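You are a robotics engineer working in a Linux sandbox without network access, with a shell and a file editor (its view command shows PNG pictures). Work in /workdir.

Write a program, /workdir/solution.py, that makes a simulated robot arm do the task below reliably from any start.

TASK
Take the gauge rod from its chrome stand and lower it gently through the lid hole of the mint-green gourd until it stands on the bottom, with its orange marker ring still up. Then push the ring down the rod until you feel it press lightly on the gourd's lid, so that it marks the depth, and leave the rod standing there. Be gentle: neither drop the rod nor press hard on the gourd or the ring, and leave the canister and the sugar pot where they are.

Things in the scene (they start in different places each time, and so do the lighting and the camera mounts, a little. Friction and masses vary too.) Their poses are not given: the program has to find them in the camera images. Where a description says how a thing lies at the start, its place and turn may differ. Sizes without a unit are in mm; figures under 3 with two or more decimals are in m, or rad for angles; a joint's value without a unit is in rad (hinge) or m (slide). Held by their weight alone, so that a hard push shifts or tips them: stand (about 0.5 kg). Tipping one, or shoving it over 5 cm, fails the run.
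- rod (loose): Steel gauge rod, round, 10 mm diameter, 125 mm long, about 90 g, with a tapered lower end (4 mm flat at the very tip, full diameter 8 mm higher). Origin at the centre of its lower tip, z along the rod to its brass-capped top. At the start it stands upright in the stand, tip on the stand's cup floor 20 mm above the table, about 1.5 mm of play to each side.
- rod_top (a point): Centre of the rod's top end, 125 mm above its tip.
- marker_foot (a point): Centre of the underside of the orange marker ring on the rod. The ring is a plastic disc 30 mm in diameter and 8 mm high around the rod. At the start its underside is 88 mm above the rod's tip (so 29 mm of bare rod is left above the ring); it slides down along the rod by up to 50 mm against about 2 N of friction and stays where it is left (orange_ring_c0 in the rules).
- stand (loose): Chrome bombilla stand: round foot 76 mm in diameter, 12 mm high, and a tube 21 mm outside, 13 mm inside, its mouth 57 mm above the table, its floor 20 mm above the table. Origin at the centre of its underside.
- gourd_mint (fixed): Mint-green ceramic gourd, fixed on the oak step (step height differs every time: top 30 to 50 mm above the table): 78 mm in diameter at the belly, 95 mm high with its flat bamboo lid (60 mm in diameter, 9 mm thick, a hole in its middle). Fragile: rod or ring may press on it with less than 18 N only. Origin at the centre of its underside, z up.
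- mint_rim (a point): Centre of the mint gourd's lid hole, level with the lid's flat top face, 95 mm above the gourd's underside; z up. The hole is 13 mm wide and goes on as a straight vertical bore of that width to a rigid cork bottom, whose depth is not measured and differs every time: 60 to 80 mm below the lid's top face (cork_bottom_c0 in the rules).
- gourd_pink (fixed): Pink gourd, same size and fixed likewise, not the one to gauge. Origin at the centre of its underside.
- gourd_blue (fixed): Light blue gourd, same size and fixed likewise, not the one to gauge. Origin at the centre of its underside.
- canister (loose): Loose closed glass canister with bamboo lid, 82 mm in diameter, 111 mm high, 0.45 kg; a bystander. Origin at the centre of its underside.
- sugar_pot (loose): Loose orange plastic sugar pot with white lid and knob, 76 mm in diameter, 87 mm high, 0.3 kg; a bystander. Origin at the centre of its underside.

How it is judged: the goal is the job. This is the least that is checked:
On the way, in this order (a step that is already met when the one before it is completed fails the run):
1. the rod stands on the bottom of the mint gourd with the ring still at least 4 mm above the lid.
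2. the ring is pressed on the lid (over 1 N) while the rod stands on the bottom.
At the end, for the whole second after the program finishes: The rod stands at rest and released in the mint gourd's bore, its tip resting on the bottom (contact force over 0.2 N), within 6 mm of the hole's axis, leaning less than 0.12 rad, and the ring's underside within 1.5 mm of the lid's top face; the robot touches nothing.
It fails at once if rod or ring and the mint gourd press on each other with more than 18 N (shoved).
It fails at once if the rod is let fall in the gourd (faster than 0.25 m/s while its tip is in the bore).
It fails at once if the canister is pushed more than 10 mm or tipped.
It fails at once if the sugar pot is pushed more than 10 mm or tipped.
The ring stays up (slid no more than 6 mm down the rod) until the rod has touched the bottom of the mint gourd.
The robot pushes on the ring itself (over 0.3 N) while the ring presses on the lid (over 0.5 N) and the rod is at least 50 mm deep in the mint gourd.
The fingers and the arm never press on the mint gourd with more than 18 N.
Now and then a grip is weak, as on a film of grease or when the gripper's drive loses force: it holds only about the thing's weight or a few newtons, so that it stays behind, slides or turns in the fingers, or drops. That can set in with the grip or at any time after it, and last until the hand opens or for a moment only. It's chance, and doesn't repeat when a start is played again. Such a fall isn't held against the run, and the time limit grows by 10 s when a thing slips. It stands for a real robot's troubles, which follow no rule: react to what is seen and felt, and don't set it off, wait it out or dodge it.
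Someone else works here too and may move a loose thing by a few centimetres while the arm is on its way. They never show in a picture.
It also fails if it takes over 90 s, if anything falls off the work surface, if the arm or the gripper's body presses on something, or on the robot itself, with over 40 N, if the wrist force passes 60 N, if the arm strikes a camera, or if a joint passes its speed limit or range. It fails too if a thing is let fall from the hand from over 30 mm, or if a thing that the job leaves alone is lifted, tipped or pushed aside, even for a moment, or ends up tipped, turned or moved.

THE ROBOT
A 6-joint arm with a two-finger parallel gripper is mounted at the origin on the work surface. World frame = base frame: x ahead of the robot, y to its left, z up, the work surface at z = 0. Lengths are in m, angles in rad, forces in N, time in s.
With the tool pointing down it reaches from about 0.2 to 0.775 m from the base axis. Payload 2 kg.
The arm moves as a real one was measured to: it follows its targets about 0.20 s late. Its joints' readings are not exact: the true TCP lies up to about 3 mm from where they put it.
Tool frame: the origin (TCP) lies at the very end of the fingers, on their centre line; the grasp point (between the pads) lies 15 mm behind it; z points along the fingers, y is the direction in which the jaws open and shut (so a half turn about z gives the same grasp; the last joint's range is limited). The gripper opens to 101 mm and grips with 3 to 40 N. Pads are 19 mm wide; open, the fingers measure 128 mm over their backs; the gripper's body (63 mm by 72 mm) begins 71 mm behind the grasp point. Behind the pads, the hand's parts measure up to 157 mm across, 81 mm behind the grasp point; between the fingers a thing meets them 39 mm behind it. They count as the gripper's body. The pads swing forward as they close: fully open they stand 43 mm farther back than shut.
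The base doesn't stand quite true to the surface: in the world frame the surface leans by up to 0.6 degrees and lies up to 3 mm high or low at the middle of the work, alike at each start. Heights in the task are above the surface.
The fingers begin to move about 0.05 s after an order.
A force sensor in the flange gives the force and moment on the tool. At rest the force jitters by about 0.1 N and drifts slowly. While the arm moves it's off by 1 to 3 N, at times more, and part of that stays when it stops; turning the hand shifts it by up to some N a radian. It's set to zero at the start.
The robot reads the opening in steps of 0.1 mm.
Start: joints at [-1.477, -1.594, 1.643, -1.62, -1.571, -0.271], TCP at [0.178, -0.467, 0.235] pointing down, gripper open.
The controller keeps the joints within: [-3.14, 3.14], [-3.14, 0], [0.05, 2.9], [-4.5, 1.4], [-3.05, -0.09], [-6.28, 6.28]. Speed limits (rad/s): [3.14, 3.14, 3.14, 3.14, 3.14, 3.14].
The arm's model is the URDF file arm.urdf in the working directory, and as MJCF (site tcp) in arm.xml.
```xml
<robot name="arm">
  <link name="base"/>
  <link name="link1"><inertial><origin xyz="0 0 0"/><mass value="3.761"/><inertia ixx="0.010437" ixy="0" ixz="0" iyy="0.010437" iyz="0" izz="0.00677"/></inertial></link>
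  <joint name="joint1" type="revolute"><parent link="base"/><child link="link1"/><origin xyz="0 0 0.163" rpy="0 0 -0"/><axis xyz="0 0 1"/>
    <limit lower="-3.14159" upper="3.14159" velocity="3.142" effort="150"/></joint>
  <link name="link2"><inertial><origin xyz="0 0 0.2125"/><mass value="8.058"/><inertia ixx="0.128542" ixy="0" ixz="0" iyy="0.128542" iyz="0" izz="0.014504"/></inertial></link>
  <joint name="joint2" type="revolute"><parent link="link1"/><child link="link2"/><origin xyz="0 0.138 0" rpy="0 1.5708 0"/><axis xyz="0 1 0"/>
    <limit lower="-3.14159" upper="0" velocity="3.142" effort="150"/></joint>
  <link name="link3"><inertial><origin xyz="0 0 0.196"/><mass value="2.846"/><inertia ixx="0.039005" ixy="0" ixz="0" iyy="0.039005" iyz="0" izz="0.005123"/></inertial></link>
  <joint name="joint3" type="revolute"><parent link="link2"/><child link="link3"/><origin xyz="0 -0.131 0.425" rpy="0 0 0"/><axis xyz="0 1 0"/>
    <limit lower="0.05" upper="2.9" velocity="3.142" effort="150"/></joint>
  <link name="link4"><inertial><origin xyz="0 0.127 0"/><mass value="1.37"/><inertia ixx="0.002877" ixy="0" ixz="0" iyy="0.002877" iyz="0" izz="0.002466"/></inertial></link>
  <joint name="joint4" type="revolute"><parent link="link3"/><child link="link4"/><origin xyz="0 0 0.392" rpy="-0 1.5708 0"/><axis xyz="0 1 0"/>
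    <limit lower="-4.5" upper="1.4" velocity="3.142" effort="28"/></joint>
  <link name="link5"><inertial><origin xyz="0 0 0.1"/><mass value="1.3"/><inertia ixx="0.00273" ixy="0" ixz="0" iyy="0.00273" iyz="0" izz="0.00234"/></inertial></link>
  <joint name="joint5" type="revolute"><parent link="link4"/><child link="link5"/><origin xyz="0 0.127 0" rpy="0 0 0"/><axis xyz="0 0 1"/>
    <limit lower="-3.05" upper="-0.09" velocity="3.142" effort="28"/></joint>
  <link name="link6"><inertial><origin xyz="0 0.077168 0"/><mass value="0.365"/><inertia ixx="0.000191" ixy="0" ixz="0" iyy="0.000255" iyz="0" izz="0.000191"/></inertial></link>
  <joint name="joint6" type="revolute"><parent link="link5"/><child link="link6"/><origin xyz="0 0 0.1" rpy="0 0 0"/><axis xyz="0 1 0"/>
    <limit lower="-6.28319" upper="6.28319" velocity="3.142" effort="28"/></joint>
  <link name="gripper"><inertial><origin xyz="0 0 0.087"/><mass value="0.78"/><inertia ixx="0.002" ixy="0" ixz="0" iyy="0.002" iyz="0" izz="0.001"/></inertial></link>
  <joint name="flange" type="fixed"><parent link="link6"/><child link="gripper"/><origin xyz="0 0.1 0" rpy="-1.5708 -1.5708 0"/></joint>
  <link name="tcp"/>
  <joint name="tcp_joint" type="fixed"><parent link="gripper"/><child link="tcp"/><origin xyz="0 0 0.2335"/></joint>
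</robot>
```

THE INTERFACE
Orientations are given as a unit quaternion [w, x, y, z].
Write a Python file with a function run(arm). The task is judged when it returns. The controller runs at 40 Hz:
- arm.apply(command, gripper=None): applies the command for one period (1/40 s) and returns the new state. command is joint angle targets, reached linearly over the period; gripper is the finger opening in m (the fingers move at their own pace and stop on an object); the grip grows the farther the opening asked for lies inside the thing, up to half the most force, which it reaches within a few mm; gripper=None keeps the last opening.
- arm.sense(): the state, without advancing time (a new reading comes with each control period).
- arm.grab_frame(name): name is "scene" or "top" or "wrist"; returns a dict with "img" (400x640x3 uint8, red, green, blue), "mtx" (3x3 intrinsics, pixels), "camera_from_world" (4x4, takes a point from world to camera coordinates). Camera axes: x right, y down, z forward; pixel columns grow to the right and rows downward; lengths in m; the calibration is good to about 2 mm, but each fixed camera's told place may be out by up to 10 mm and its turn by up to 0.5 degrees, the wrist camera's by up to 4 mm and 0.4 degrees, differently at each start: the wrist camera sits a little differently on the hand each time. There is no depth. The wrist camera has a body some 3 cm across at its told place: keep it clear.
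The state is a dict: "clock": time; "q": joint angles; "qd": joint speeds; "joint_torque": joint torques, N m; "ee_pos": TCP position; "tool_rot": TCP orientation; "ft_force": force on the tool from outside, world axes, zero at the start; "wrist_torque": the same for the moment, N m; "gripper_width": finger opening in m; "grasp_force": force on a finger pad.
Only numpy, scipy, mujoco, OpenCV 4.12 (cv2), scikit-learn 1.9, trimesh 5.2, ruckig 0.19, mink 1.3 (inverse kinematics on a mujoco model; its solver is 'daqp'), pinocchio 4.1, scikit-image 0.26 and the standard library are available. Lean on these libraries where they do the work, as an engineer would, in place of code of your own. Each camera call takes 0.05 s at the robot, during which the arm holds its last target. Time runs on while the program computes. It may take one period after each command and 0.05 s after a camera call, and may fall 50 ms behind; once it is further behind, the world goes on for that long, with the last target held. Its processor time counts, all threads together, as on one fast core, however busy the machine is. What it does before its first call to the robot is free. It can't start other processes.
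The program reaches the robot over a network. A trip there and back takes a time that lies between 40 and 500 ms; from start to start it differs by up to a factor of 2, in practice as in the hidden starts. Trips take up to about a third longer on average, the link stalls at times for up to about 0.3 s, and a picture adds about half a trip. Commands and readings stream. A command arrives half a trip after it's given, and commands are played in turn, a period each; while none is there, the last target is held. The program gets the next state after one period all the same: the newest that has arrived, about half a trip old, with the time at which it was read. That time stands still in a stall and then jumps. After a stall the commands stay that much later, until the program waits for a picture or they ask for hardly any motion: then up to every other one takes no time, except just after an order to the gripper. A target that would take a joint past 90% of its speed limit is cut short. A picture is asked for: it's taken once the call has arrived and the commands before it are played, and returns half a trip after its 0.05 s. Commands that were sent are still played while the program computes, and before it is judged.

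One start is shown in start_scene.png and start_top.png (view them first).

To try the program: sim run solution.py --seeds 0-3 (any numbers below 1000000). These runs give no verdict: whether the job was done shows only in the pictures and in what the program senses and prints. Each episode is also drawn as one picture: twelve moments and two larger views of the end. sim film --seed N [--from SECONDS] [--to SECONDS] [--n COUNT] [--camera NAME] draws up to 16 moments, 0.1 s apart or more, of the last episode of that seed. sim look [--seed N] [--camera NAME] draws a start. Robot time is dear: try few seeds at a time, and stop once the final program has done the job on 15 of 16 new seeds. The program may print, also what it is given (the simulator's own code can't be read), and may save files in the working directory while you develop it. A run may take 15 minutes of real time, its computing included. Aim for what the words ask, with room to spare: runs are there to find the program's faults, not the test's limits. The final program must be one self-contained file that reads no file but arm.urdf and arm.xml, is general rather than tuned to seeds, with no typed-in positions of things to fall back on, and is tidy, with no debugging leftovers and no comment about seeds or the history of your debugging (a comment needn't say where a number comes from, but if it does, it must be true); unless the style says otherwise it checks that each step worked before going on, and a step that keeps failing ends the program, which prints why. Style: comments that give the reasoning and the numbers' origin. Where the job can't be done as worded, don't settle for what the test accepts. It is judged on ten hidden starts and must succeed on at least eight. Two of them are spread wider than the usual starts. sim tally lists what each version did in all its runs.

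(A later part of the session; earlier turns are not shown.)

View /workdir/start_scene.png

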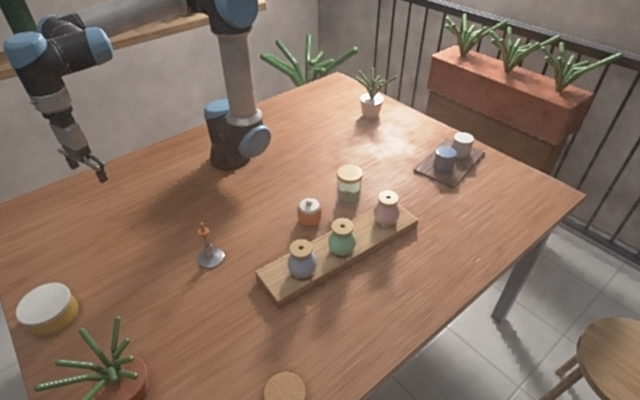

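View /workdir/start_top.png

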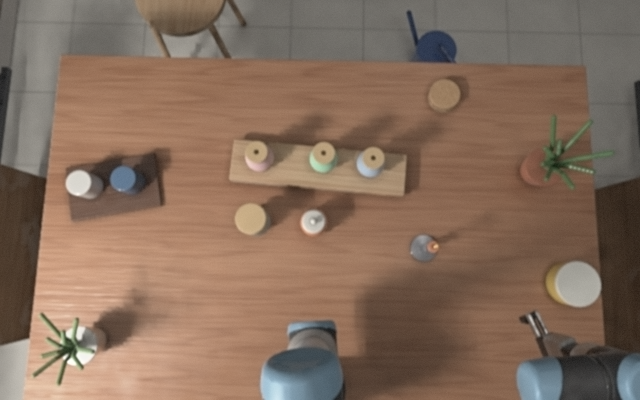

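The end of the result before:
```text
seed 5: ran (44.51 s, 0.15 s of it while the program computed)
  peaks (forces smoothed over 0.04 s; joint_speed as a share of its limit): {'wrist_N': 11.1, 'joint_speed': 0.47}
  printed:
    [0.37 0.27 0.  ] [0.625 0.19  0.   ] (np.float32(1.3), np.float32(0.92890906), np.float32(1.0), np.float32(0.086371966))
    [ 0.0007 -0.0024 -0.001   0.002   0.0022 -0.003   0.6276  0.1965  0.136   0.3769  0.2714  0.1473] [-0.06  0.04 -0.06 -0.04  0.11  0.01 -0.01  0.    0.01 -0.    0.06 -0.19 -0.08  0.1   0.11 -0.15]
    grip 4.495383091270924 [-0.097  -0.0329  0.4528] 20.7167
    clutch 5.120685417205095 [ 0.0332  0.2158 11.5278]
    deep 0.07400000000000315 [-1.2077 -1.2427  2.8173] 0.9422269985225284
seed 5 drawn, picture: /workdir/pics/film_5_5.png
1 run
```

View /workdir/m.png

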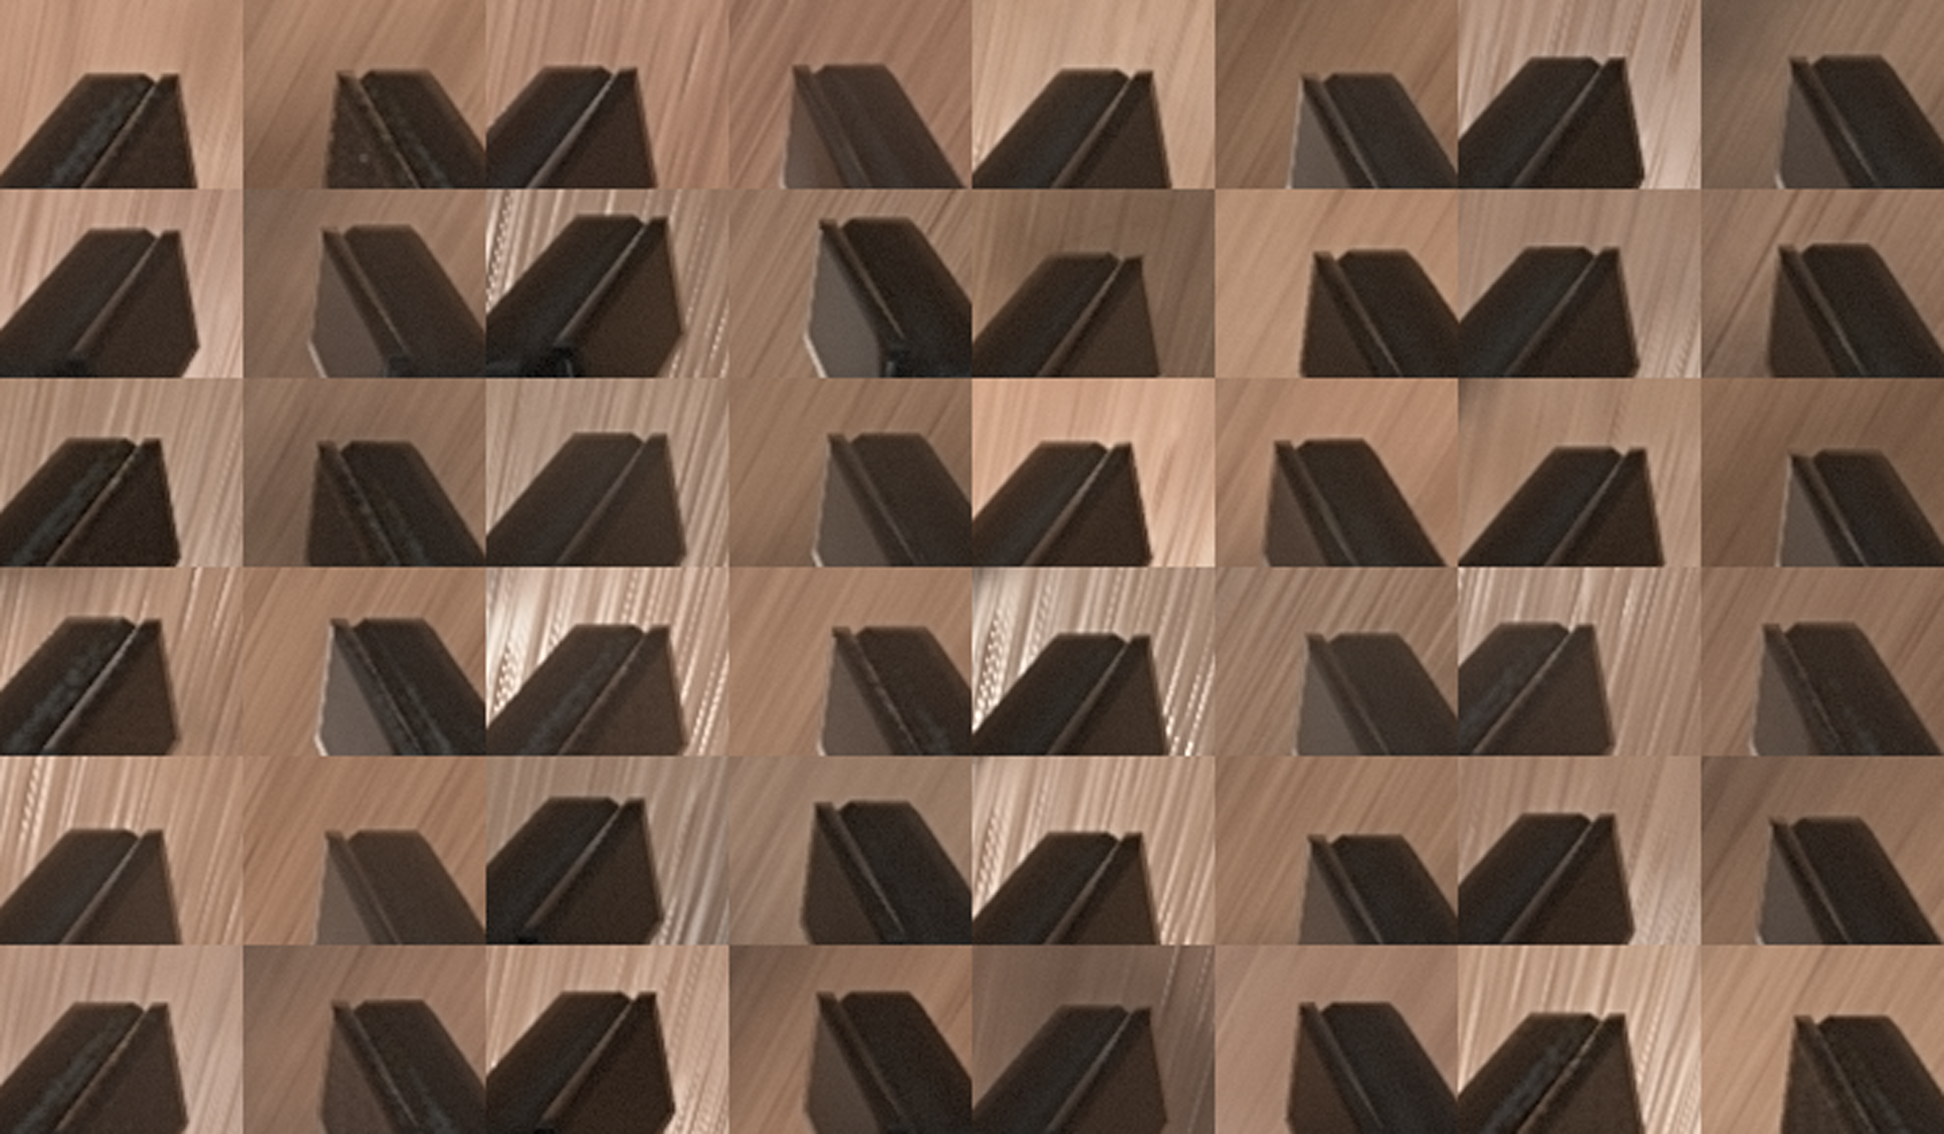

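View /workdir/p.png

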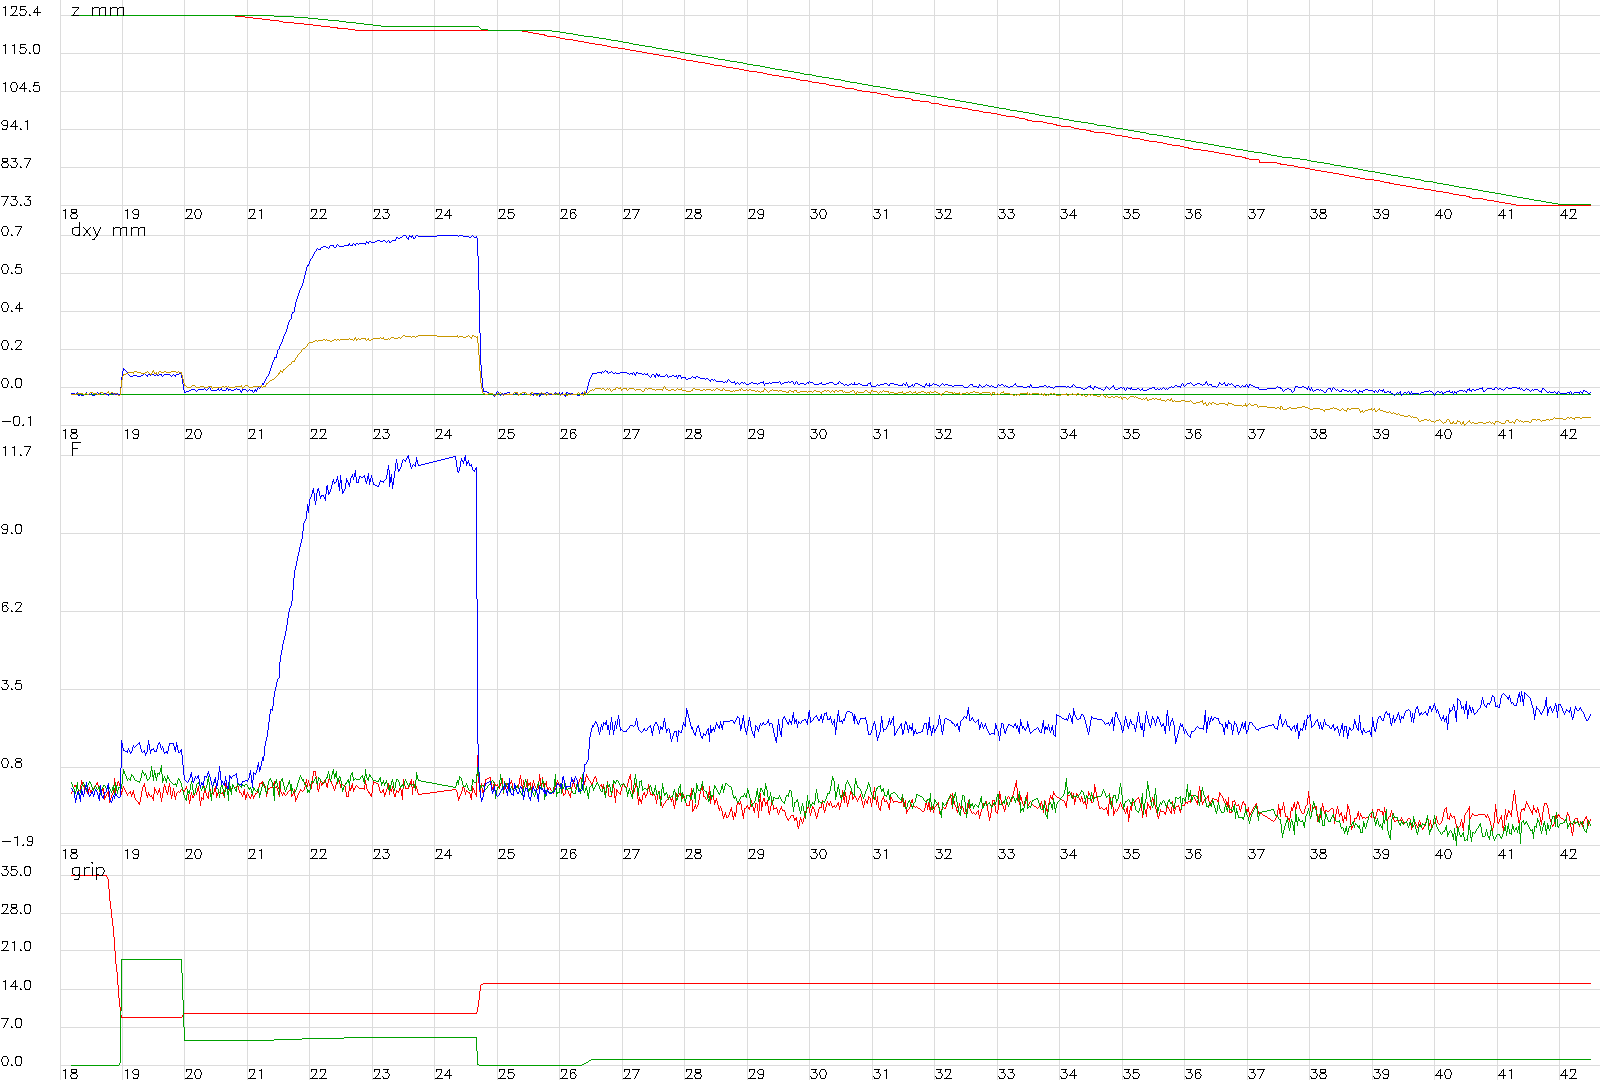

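```bash
cd /workdir; cat > solution.py <<'E'
"""Stand the gauge rod in the mint gourd and push its marker ring down on the lid."""
import cv2
import mujoco
import numpy as np
from scipy.optimize import least_squares
from scipy.spatial.transform import Rotation

MM = 1e-3
DT = 1 / 40
UP = np.array([0.0, 0.0, 1.0])

# Sizes from the task description.
ROD_LENGTH, ROD_RADIUS = 125 * MM, 5 * MM
RING_RADIUS, RING_HEIGHT = 15 * MM, 8 * MM
BARE_ROD = 29 * MM
CAP_IN_STAND = 145 * MM
LID_HEIGHT = 135 * MM
DEPTH_MIN, DEPTH_MAX = 60 * MM, 80 * MM
HOLE_RADIUS = 6.5 * MM

GRIP_LENGTH = 24 * MM
WIDE, ASTRIDE, SHUT = 36 * MM, 16 * MM, 5 * MM
CARRY_CLEARANCE = 32 * MM
ATTEMPTS = 4


class Failure(Exception):
    """A step that cannot be completed."""


def project(frame, points):
    pose = frame["camera_from_world"]
    pixels = (np.asarray(points) @ pose[:3, :3].T + pose[:3, 3]) @ frame["mtx"].T
    return pixels[..., :2] / pixels[..., 2:]


def sample(frame, image, points):
    """Values of an image at the pixels where a 2-D array of world points appears."""
    pixels = project(frame, points).astype(np.float32)
    return cv2.remap(image, pixels, None, cv2.INTER_LINEAR, borderMode=cv2.BORDER_REPLICATE)


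def circle(radius, count, height=0.0):
    angles = np.arange(count) * 2 * np.pi / count
    return np.c_[radius * np.cos(angles), radius * np.sin(angles), np.full(count, height)]


def rgb(frame):
    return frame["img"].astype(np.float32) + 1


def edge_channels(image):
    log = np.log(image + 30)
    red, green, blue = np.moveaxis(log, -1, 0)
    return np.stack([green, 3 * (red - green), 2 * (green - blue)], -1)


def best_places(places, scores, least):
    found = []
    while len(found) < 3 and scores.max() > least:
        found.append(places[scores.argmax()])
        scores = np.where(np.linalg.norm(places - found[-1], axis=1) < 60 * MM, 0, scores)
    return found


def survey(frame):
    grid = np.mgrid[0.1:0.8:5 * MM, -0.55:0.55:5 * MM, 0:1].reshape(3, -1).T
    reach = np.linalg.norm(grid, axis=1)
    grid = grid[(reach > 0.25) & (reach < 0.775)]

    def around(image, radius, count, height):
        return sample(frame, image, grid[:, None] + circle(radius, count, height))

    red, green, blue = cv2.split(rgb(frame))
    warmth = (red - blue) / (red + blue)
    warmth /= np.median(around(warmth, 0, 1, 0))
    grey = np.clip(1.6 - 2 * np.abs(warmth), 0, 1)
    foot = np.sort(around(grey, 28 * MM, 12, 8 * MM))[:, 3:].mean(1)
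    table = np.median(around(grey, 50 * MM, 12, 0), axis=1)
    ring = around(warmth, 7 * MM, 6, CAP_IN_STAND - BARE_ROD).mean(1).clip(0, 1.3)
    stands = best_places(grid + CAP_IN_STAND * UP, (foot - table) * ring, 0.4)

    mint = np.clip(((green - np.maximum(red, blue)) / green + 0.02) / 0.06, 0, 1)
    belly = np.sort(around(mint, 31 * MM, 16, 75 * MM))[:, 10:].mean(1)
    elsewhere = around(mint, 18 * MM, 8, LID_HEIGHT).mean(1) + 2 * around(mint, 55 * MM, 16, 75 * MM).mean(1)
    hole = 1 - around(green, 0, 1, LID_HEIGHT)[:, 0] / around(green, 18 * MM, 8, LID_HEIGHT).min(1)
    gourds = best_places(grid + LID_HEIGHT * UP, (belly - elsewhere).clip(0) * (hole / 0.4).clip(0, 1), 0.3)
    return stands, gourds


PLAN_PIXEL = 0.5 * MM


def plan_view(frame, centre, half_width):
    steps = np.arange(-half_width, half_width, PLAN_PIXEL)
    points = np.stack(np.meshgrid(steps, steps, [0.0], indexing="ij"), -1)[:, :, 0] + centre
    return points, sample(frame, rgb(frame), points)


def circle_scores(plan, radius):
    du, dv = np.gradient(edge_channels(cv2.GaussianBlur(plan, (0, 0), 1.0)), axis=(0, 1))
    size, pad = len(plan), int(radius / PLAN_PIXEL) + 2
    tensor = [np.pad((a * b).sum(-1), pad) for a, b in ((du, du), (du, dv), (dv, dv))]
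    scores = np.zeros((size, size), np.float32)
    for c, s, _ in circle(1, 24).tolist():
        i, j = pad + round(c * radius / PLAN_PIXEL), pad + round(s * radius / PLAN_PIXEL)
        uu, uv, vv = (t[i:i + size, j:j + size] for t in tensor)
        across = np.maximum(c * c * uu + 2 * c * s * uv + s * s * vv, 0)
        along = np.maximum(uu + vv - across, 0)
        scores += np.clip((np.sqrt(across) - np.sqrt(along)) / 0.05, 0, 1) / 24
    return scores


def fit_circle(frame, centre, radius, band=1.5 * MM):
    centre, spokes, image = np.array(centre), circle(1, 48), rgb(frame)
    for width in (band, 1 * MM):
        radii = radius + np.arange(-width, width, 0.1 * MM)
        profiles = edge_channels(sample(frame, image, centre + spokes[:, None] * radii[:, None]))
        slope = np.gradient(cv2.GaussianBlur(profiles, (15, 1), 2.5), axis=1)
        edge = (centre + spokes * radii[np.linalg.norm(slope, axis=2).argmax(1), None])[:, :2]
        fit = least_squares(lambda x: (np.linalg.norm(edge - x[:2], axis=1) - x[2]) / MM,
                            [*centre[:2], radius], loss="cauchy", f_scale=0.2, x_scale=MM)
        centre[:2], radius = fit.x[:2], fit.x[2]
    return centre


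def peak(points, scores):
    index = np.unravel_index(scores.argmax(), scores.shape)
    return points[index], scores[index]


def find_hole(frame, guess):
    points, plan = plan_view(frame, guess, 40 * MM)
    darkness = 1 - cv2.blur(plan[..., 1], (15, 15)) / cv2.blur(plan[..., 1], (61, 61))
    centre, score = peak(points, circle_scores(plan, HOLE_RADIUS) * (darkness / 0.4).clip(0, 1))
    return fit_circle(frame, centre, HOLE_RADIUS) if score > 0.5 else None


def find_cap(frame, guess, half_width):
    points, plan = plan_view(frame, guess, half_width)
    _, ring_plan = plan_view(frame, guess - BARE_ROD * UP, half_width)
    ring = cv2.dilate(circle_scores(ring_plan, RING_RADIUS - 0.3 * MM), np.ones((11, 11)))
    red, green, blue = cv2.split(cv2.blur(plan, (11, 11)))
    yellow = np.clip(((green - blue) / np.maximum(red - blue, 5) - 0.45) / 0.2, 0, 1)
    centre, score = peak(points, circle_scores(plan, ROD_RADIUS) * ring * (0.5 + 0.5 * yellow))
    return fit_circle(frame, centre, ROD_RADIUS) if score > 0.35 else None


def slip_in_hand(frame, cap, axis):
    slips = np.arange(-5 * MM, GRIP_LENGTH, 0.25 * MM)
    centres = cap - slips[:, None] * axis
    image = edge_channels(cv2.GaussianBlur(rgb(frame), (0, 0), 0.7))
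    spokes = circle(1, 36)
    scores = 0
    for radius, below, arc in ((ROD_RADIUS, 0, spokes[np.abs(spokes[:, 0]) > 0.6]),
                               (RING_RADIUS - 0.3 * MM, BARE_ROD + RING_HEIGHT, spokes[spokes[:, 0] > 0.6])):
        inner, outer = (sample(frame, image, centres[:, None] - below * axis + (radius + d) * arc)
                        for d in (-0.6 * MM, 0.6 * MM))
        channel = 1 if below else 2
        scores = scores + np.tanh((inner - outer)[..., channel] / 0.4).mean(1)
    return slips[scores.argmax()], scores.max()


class WristCamera:
    def __init__(self, robot):
        self.robot = robot
        self.mount = np.zeros(6)
        self.range_error = 0.0
        self.sightings = {}

    @staticmethod
    def corrected(frame, mount):
        correction = np.eye(4)
        correction[:3, :3] = Rotation.from_rotvec(mount[3:]).as_matrix()
        correction[:3, 3] = mount[:3]
        return dict(frame, camera_from_world=correction @ frame["told_pose"])

    def look(self):
        self.robot.settle()
        frame = self.robot.arm.grab_frame("wrist")
        return self.corrected(dict(frame, told_pose=frame["camera_from_world"]), self.mount)

    def locate(self, name, sightings):
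        everything = {**self.sightings, name: sightings}
        pixels = [[project(frame, point) for frame, point in seen] for seen in everything.values()]

        def residuals(x):
            errors = [project(self.corrected(frame, x[:6]), point) - pixel
                      for seen, row, point in zip(everything.values(), pixels, x[6:].reshape(-1, 3))
                      for (frame, _), pixel in zip(seen, row)]
            return np.concatenate([np.ravel(errors) / 0.2, x[:2] / (2.5 * MM),
                                   [(x[2] - self.range_error) / (0.3 * MM)], x[3:6] / 0.004])

        start = np.concatenate([self.mount] + [seen[-1][1] for seen in everything.values()])
        fit = least_squares(residuals, start, method="lm", x_scale=MM)
        if np.abs(fit.fun).max() > 8:
            return None
        self.mount, self.sightings = fit.x[:6], everything
        return dict(zip(everything, fit.x[6:].reshape(-1, 3)))


def pointing_down(yaw=0.0, axis=UP):
    side = np.cross([np.cos(yaw), np.sin(yaw), 0], axis)
    side /= np.linalg.norm(side)
    return np.c_[np.cross(axis, side), side, -axis]


class Robot:
    def __init__(self, arm):
        self.arm = arm
        self.model = mujoco.MjModel.from_xml_path("arm.xml")
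        self.data = mujoco.MjData(self.model)
        self.history = [arm.sense()]
        self.joints = np.array(self.state["q"])
        self.position, self.rotation = self.forward(self.joints)
        self.opening = None

    @property
    def state(self):
        return self.history[-1]

    def recent(self, key, count):
        return np.array([state[key] for state in self.history[-count:]])

    def forward(self, joints):
        self.data.qpos[:] = joints
        mujoco.mj_kinematics(self.model, self.data)
        return self.data.site_xpos[0].copy(), self.data.site_xmat[0].reshape(3, 3).copy()

    def inverse(self, position, rotation):
        joints, jacobian = self.joints.copy(), np.zeros((6, 6))
        for _ in range(10):
            p, r = self.forward(joints)
            error = np.r_[position - p, Rotation.from_matrix(rotation @ r.T).as_rotvec()]
            if np.abs(error).max() < 1e-6:
                low, high = self.model.jnt_range.T
                if np.all((joints > low + 0.02) & (joints < high - 0.02)):
                    return joints
                break
            mujoco.mj_comPos(self.model, self.data)
            mujoco.mj_jacSite(self.model, self.data, jacobian[:3], jacobian[3:], 0)
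            joints += np.linalg.solve(jacobian, error)
        raise Failure(f"the arm cannot reach {position.round(3)}")

    def step(self, position=None, rotation=None):
        if position is not None:
            rotation = self.rotation if rotation is None else rotation
            self.joints = self.inverse(position, rotation)
            self.position, self.rotation = position, rotation
        self.history.append(self.arm.apply(self.joints, self.opening))

    def move(self, position, rotation=None, speed=0.5, acceleration=1.2):
        start, start_rotation = self.position, self.rotation
        turn = np.zeros(3) if rotation is None else Rotation.from_matrix(rotation @ start_rotation.T).as_rotvec()
        distance = np.linalg.norm(position - start)
        duration = max(1.875 * distance / speed, np.sqrt(5.78 * distance / acceleration),
                       1.875 * np.linalg.norm(turn) / 2.0, np.sqrt(5.78 * np.linalg.norm(turn) / 6.0), 0.2)
        for t in np.linspace(0, 1, int(duration / DT) + 2)[1:]:
            s = t ** 3 * (10 - 15 * t + 6 * t * t)
            self.step(start + s * (position - start), Rotation.from_rotvec(s * turn).as_matrix() @ start_rotation)

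    def wait_for(self, condition, timeout):
        for _ in range(int(timeout / DT)):
            self.step()
            if condition():
                return True
        return False

    def steady(self, key, tolerance, count=8):
        clock = self.recent("clock", count)
        return clock[-1] - clock[0] > 0.6 * count * DT and np.ptp(self.recent(key, count), axis=0).max() < tolerance

    @property
    def deflection(self):
        return self.recent("ee_pos", 2).mean(0) - self.position

    def settle(self):
        def arrived():
            error = np.linalg.norm(self.deflection)
            return error < 0.15 * MM or (error < 2 * MM and self.steady("ee_pos", 0.05 * MM))
        if not self.wait_for(arrived, 3.0):
            raise Failure("the arm does not reach its target: something is in its way")

    def resting_load(self):
        self.settle()
        for _ in range(6):
            self.step()
        return self.recent("ft_force", 6)[:, 2].mean(), self.deflection[2]

    def open_to(self, opening):
        self.opening = opening
        if not self.wait_for(lambda: abs(self.state["gripper_width"] - opening) < 1 * MM, 2.5):
            raise Failure("the fingers do not reach the opening asked for")

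    def holds_rod(self):
        return abs(self.state["gripper_width"] - 2 * ROD_RADIUS) < 2.5 * MM

    def feel_down(self, clear, lowest, speed, lead, free_load, holding):
        free_force, free_deflection = free_load
        while True:
            if holding and not self.holds_rod():
                return False
            measured = self.state["ee_pos"]
            force = self.recent("ft_force", 3)[:, 2].mean() - free_force
            allowed = max(min(clear, measured[2] - lead), lowest)
            stalled = self.position[2] <= allowed + 0.05 * MM and self.steady("ee_pos", 0.05 * MM, 50)
            if force > 2.5 or stalled:
                force, deflection = self.resting_load()
                if deflection - free_deflection > 0.2 * MM:
                    return True
                free_force = force - (deflection - free_deflection) / (0.1 * MM)
            if self.position[2] <= lowest and measured[2] < lowest + 0.15 * MM:
                return False
            target = self.position.copy()
            target[2] = min(target[2], max(target[2] - speed * DT, allowed))
            if holding:
                sideways = self.deflection[:2]
                target[:2] += 0.06 * (sideways - sideways.clip(-0.12 * MM, 0.12 * MM))
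            self.step(target)


class Job:
    def __init__(self, arm):
        self.robot = Robot(arm)
        self.camera = WristCamera(self.robot)
        self.hole = None

    def report(self, text):
        print(f"{self.robot.state['clock']:5.1f} s  {text}")

    def measure_hole(self, guesses):
        for guess in guesses:
            sightings = []
            for yaw, back in ((-1.1, 20 * MM), (0.9, 20 * MM), (0.0, 70 * MM)):
                rotation = pointing_down(yaw)
                self.robot.move(guess + 65 * MM * UP - back * rotation[:, 0], rotation)
                frame = self.camera.look()
                hole = find_hole(frame, guess)
                if hole is not None:
                    sightings.append((frame, hole))
            found = self.camera.locate("hole", sightings) if len(sightings) == 3 else None
            if found and abs(found["hole"][2] - LID_HEIGHT) < 25 * MM:
                self.hole = found["hole"]
                self.report(f"lid hole at {(self.hole / MM).round(1)} mm")
                return
        raise Failure("the mint gourd's lid hole was not found")

    def measure_rod(self, guess):
        robot, camera = self.robot, self.camera
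        for _ in range(3):
            robot.move(guess + [-80 * MM, 0, 45 * MM], pointing_down())
            above = camera.look()
            first = find_cap(above, guess, 60 * MM)
            if first is None:
                return None
            robot.move(first + 22 * MM * UP)
            close = camera.look()
            second = find_cap(close, first, 15 * MM)
            found = None if second is None else camera.locate("cap", [(above, first), (close, second)])
            if found and abs(found["cap"][2] - CAP_IN_STAND) < 13 * MM:
                self.hole, cap = found["hole"], found["cap"]
                above = camera.corrected(above, camera.mount)
                ring = fit_circle(above, cap - BARE_ROD * UP, RING_RADIUS - 0.3 * MM, 3 * MM)
                foot = fit_circle(above, cap - 137 * MM * UP, 38 * MM, 9 * MM)
                self.report(f"cap {(cap / MM).round(1)} lean ring {((cap - ring) / BARE_ROD).round(3)} foot {((cap - foot) / .117).round(3)} mount {(camera.mount / MM).round(1)}")
                return cap, (cap - ring) / np.linalg.norm(cap - ring)
            self.report("the rod is not where it was a moment ago; looking again")
            guess = first
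        return None

    def slip(self):
        robot = self.robot
        frame = self.camera.look()
        axis = -robot.rotation[:, 2]
        slip, score = slip_in_hand(frame, robot.state["ee_pos"] + GRIP_LENGTH * axis, axis)
        self.report(f"slip {slip / MM:.1f} score {score:.2f} width {robot.state['gripper_width'] / MM:.1f} grip {robot.state['grasp_force']:.1f}")
        return slip if robot.holds_rod() else None

    def pick_up(self, cap, axis):
        robot = self.robot
        robot.move(cap + 6 * MM * axis, pointing_down(axis=axis))
        grasp = cap - GRIP_LENGTH * axis
        robot.move(grasp, speed=0.08)
        robot.settle()
        robot.opening = SHUT
        robot.wait_for(lambda: robot.state["gripper_width"] < 12.5 * MM and robot.steady("gripper_width", 0.15 * MM, 4), 2.0)
        if robot.holds_rod():
            robot.move(grasp + 20 * MM * axis, speed=0.08)
            slip = self.slip()
            if slip is not None and abs(slip) < 2.5 * MM:
                robot.move(grasp + 45 * MM * axis, speed=0.1)
                return True
            if slip is not None:
                robot.move(grasp + (max(slip, 0) + 1 * MM) * axis, speed=0.05)
                robot.settle()
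        robot.open_to(WIDE)
        robot.move(cap + 45 * MM * UP)
        return False

    def insert(self):
        robot = self.robot
        reach = ROD_LENGTH - GRIP_LENGTH
        over = self.hole + (reach + CARRY_CLEARANCE) * UP
        robot.move(np.r_[robot.position[:2], over[2]], pointing_down())
        robot.move(over, acceleration=0.8)
        slip = self.slip()
        if slip is None:
            return False
        entry = self.hole[2] + reach + slip
        robot.move(np.r_[self.hole[:2], entry + 8 * MM], speed=0.08)
        slip = self.slip()
        if slip is None:
            return False
        entry = self.hole[2] + reach + slip
        free = robot.resting_load()
        if robot.feel_down(entry + 2 * MM, entry - 4 * MM, 12 * MM, 1.4 * MM, free, True):
            raise Failure("hit the lid")
        middle = entry - DEPTH_MIN + GRIP_LENGTH
        if robot.feel_down(middle, middle, 15 * MM, 0, free, True):
            raise Failure("jam")
        slip = self.slip()
        if slip is None:
            return False
        entry = self.hole[2] + reach + slip
        free = robot.resting_load()
        if not robot.feel_down(entry - DEPTH_MIN + 3 * MM, entry - DEPTH_MAX - 6 * MM, 15 * MM, 1.3 * MM, free, True):
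            return False
        force = robot.resting_load()[0] - free[0]
        self.report(f"rod on the bottom, {(entry - robot.state['ee_pos'][2]) / MM:.1f} mm deep, {force:.1f} N, off {((robot.position - self.hole) / MM)[:2].round(1)}")
        return True

    def push_ring(self):
        robot = self.robot
        robot.open_to(ASTRIDE)
        seated = self.hole[2] + RING_HEIGHT
        idle = robot.resting_load()[0]
        robot.move(np.r_[robot.position[:2], seated + 5 * MM], speed=0.02)
        sliding = robot.resting_load()
        if not robot.feel_down(robot.position[2], seated - 6 * MM, 3 * MM, 0.8 * MM, sliding, False):
            raise Failure("the ring did not meet the lid")
        force = robot.resting_load()[0]
        self.report(f"ring seated {(robot.state['ee_pos'][2] - seated) / MM:.2f} mm, slide {sliding[0] - idle:.1f} N, press {force - sliding[0]:.1f} N")
        robot.move(robot.position + 4 * MM * UP)
        robot.open_to(WIDE)
        robot.move(self.hole + 90 * MM * UP, speed=0.15)
        self.camera.look()

    def run(self):
        robot = self.robot
        robot.arm.grab_frame("wrist")
        stands, gourds = survey(robot.arm.grab_frame("top"))
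        robot.opening = WIDE
        self.measure_hole(gourds)
        for _ in range(ATTEMPTS):
            rod = next(filter(None, map(self.measure_rod, stands)), None)
            if rod is None:
                raise Failure("the rod was not found")
            stands = [rod[0]]
            if self.pick_up(*rod):
                if not self.insert():
                    raise Failure("lost the rod")
                self.push_ring()
                return
        raise Failure("the rod could not be gripped")


def run(arm):
    job = Job(arm)
    try:
        job.run()
    except Failure as failure:
        job.report(f"giving up: {failure}")
E
cat > hook.py <<'E'

import pickle as _pk
_run=run
class _Spy:
    def __init__(s,a): s.a=a; s.pics=[]; s.log=[]; s.m=mujoco.MjModel.from_xml_path('arm.xml'); s.d=mujoco.MjData(s.m)
    def sense(s): return s.a.sense()
    def grab_frame(s,n):
        f=s.a.grab_frame(n); s.pics.append(dict(f,name=n,state=s.a.sense())); return f
    def apply(s,q,w=None):
        t=s.a.apply(q,w); s.d.qpos[:]=q; mujoco.mj_kinematics(s.m,s.d)
        s.log.append(np.r_[t['clock'],s.d.site_xpos[0],t['ee_pos'],t['ft_force'],t['wrist_torque'],w or 0,t['gripper_width'],t['grasp_force']]); return t
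def run(arm):
    s=_Spy(arm); job=Job(s)
    try: job.run()
    except Failure as e: job.report(f'giving up: {e}')
    finally:
        n='data/r_%d.pkl'%(s.pics[0]['mtx'][0,0]*1e3); print(n)
        _pk.dump((job.camera.mount,job.hole,s.pics,np.array(s.log)),open(n,'wb'))
E
cat > dev.sh <<'E'
cat solution.py hook.py > dev.py; sim run dev.py --seeds $1 | grep -v drawn
E
bash dev.sh 2-5
```

```text
seed 2: ran (48.47 s, 0.14 s of it while the program computed)
  peaks (forces smoothed over 0.04 s; joint_speed as a share of its limit): {'wrist_N': 6.45, 'joint_speed': 0.62}
  printed:
      9.4 s  lid hole at [618.5 142.6 139. ] mm
     14.4 s  cap [ 409.8 -300.7  144.2] lean ring [ 0.015 -0.027  1.   ] foot [ 0.019 -0.041  1.171] mount [ 0.8  2.8  0.  -1.6  2.8 -0.7]
     18.7 s  slip 1.5 score 0.83 width 8.3 grip 24.3
     23.2 s  slip 2.0 score 0.54 width 8.3 grip 24.2
     24.8 s  slip 0.8 score 0.63 width 8.3 grip 24.2
     31.8 s  slip 0.0 score 0.72 width 8.3 grip 24.2
     37.3 s  rod on the bottom, 62.4 mm deep, 6.5 N, off [0. 0.]
     44.1 s  ring seated 2.98 mm, slide 1.6 N, press 4.9 N
    data/r_415137.pkl
seed 3: ran (47.08 s, 0.12 s of it while the program computed)
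  peaks (forces smoothed over 0.04 s; joint_speed as a share of its limit): {'wrist_N': 5.53, 'joint_speed': 0.59}
  printed:
      7.8 s  lid hole at [ 609.8 -166.3  142.9] mm
     11.8 s  cap [439.9  41.6 149.2] lean ring [-0.02   0.021  1.   ] foot [-2.000e-02  1.000e-03  1.171e+00] mount [-0.1 -0.5 -0.   0.7  0.7 -5.8]
     15.4 s  slip 0.0 score 0.90 width 8.6 grip 18.7
     19.1 s  slip 0.0 score 0.74 width 8.6 grip 18.7
     20.6 s  slip 0.0 score 0.85 width 8.6 grip 18.7
     26.4 s  slip -0.2 score 0.84 width 8.6 grip 18.7
     33.1 s  rod on the bottom, 68.1 mm deep, 6.5 N, off [0. 0.]
     43.0 s  ring seated -3.06 mm, slide 2.5 N, press 2.8 N
    data/r_415137.pkl
seed 4: ran (45.76 s, 0.12 s of it while the program computed)
  peaks (forces smoothed over 0.04 s; joint_speed as a share of its limit): {'wrist_N': 5.16, 'joint_speed': 0.62}
  printed:
      9.2 s  lid hole at [678.3 -67.7 139.6] mm
     13.6 s  cap [521.   80.6 143.5] lean ring [0.015 0.038 1.   ] foot [0.019 0.024 1.171] mount [ 0.3 -0.4 -0.   0.6  0.2 -7.8]
     17.9 s  slip -0.5 score 0.82 width 8.8 grip 18.2
     21.7 s  slip -0.2 score 0.69 width 8.8 grip 18.2
     23.5 s  slip -0.2 score 0.80 width 8.8 grip 18.2
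     30.3 s  slip -0.2 score 0.83 width 8.8 grip 18.2
     35.3 s  rod on the bottom, 60.4 mm deep, 6.3 N, off [0. 0.]
     41.4 s  ring seated 4.34 mm, slide 1.9 N, press 2.4 N
    data/r_415137.pkl
seed 5: ran (58.0 s, 0.13 s of it while the program computed)
  peaks (forces smoothed over 0.04 s; joint_speed as a share of its limit): {'wrist_N': 1.58, 'joint_speed': 0.62}
  printed:
     10.3 s  lid hole at [627.7 196.5 136.8] mm
     15.0 s  cap [376.9 271.5 148. ] lean ring [0.056 0.003 1.   ] foot [ 0.048 -0.006  1.171] mount [ 0.8 -2.7 -0.   2.1  2.3 -5.5]
     19.5 s  slip 3.3 score 0.98 width 8.7 grip 18.5
     26.2 s  cap [376.9 275.6 148.2] lean ring [0.062 0.04  1.   ] foot [0.047 0.027 1.171] mount [ 0.7 -2.7 -0.   2.2  2.6 -4.3]
     30.6 s  slip 3.3 score 0.94 width 8.7 grip 18.7
     37.4 s  cap [377.8 277.6 147.9] lean ring [0.075 0.063 1.   ] foot [0.057 0.044 1.171] mount [ 0.8 -2.7 -0.   2.1  2.3 -5.2]
     41.8 s  slip 3.5 score 0.93 width 8.7 grip 18.7
     48.6 s  cap [378.5 277.9 147.8] lean ring [0.081 0.067 1.   ] foot [0.062 0.047 1.171] mount [ 0.8 -2.7 -0.   2.1  2.4 -5.2]
     53.1 s  slip 3.5 score 0.92 width 8.7 grip 18.6
     56.3 s  giving up: the rod could not be gripped
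    data/r_415137.pkl
4 run
```

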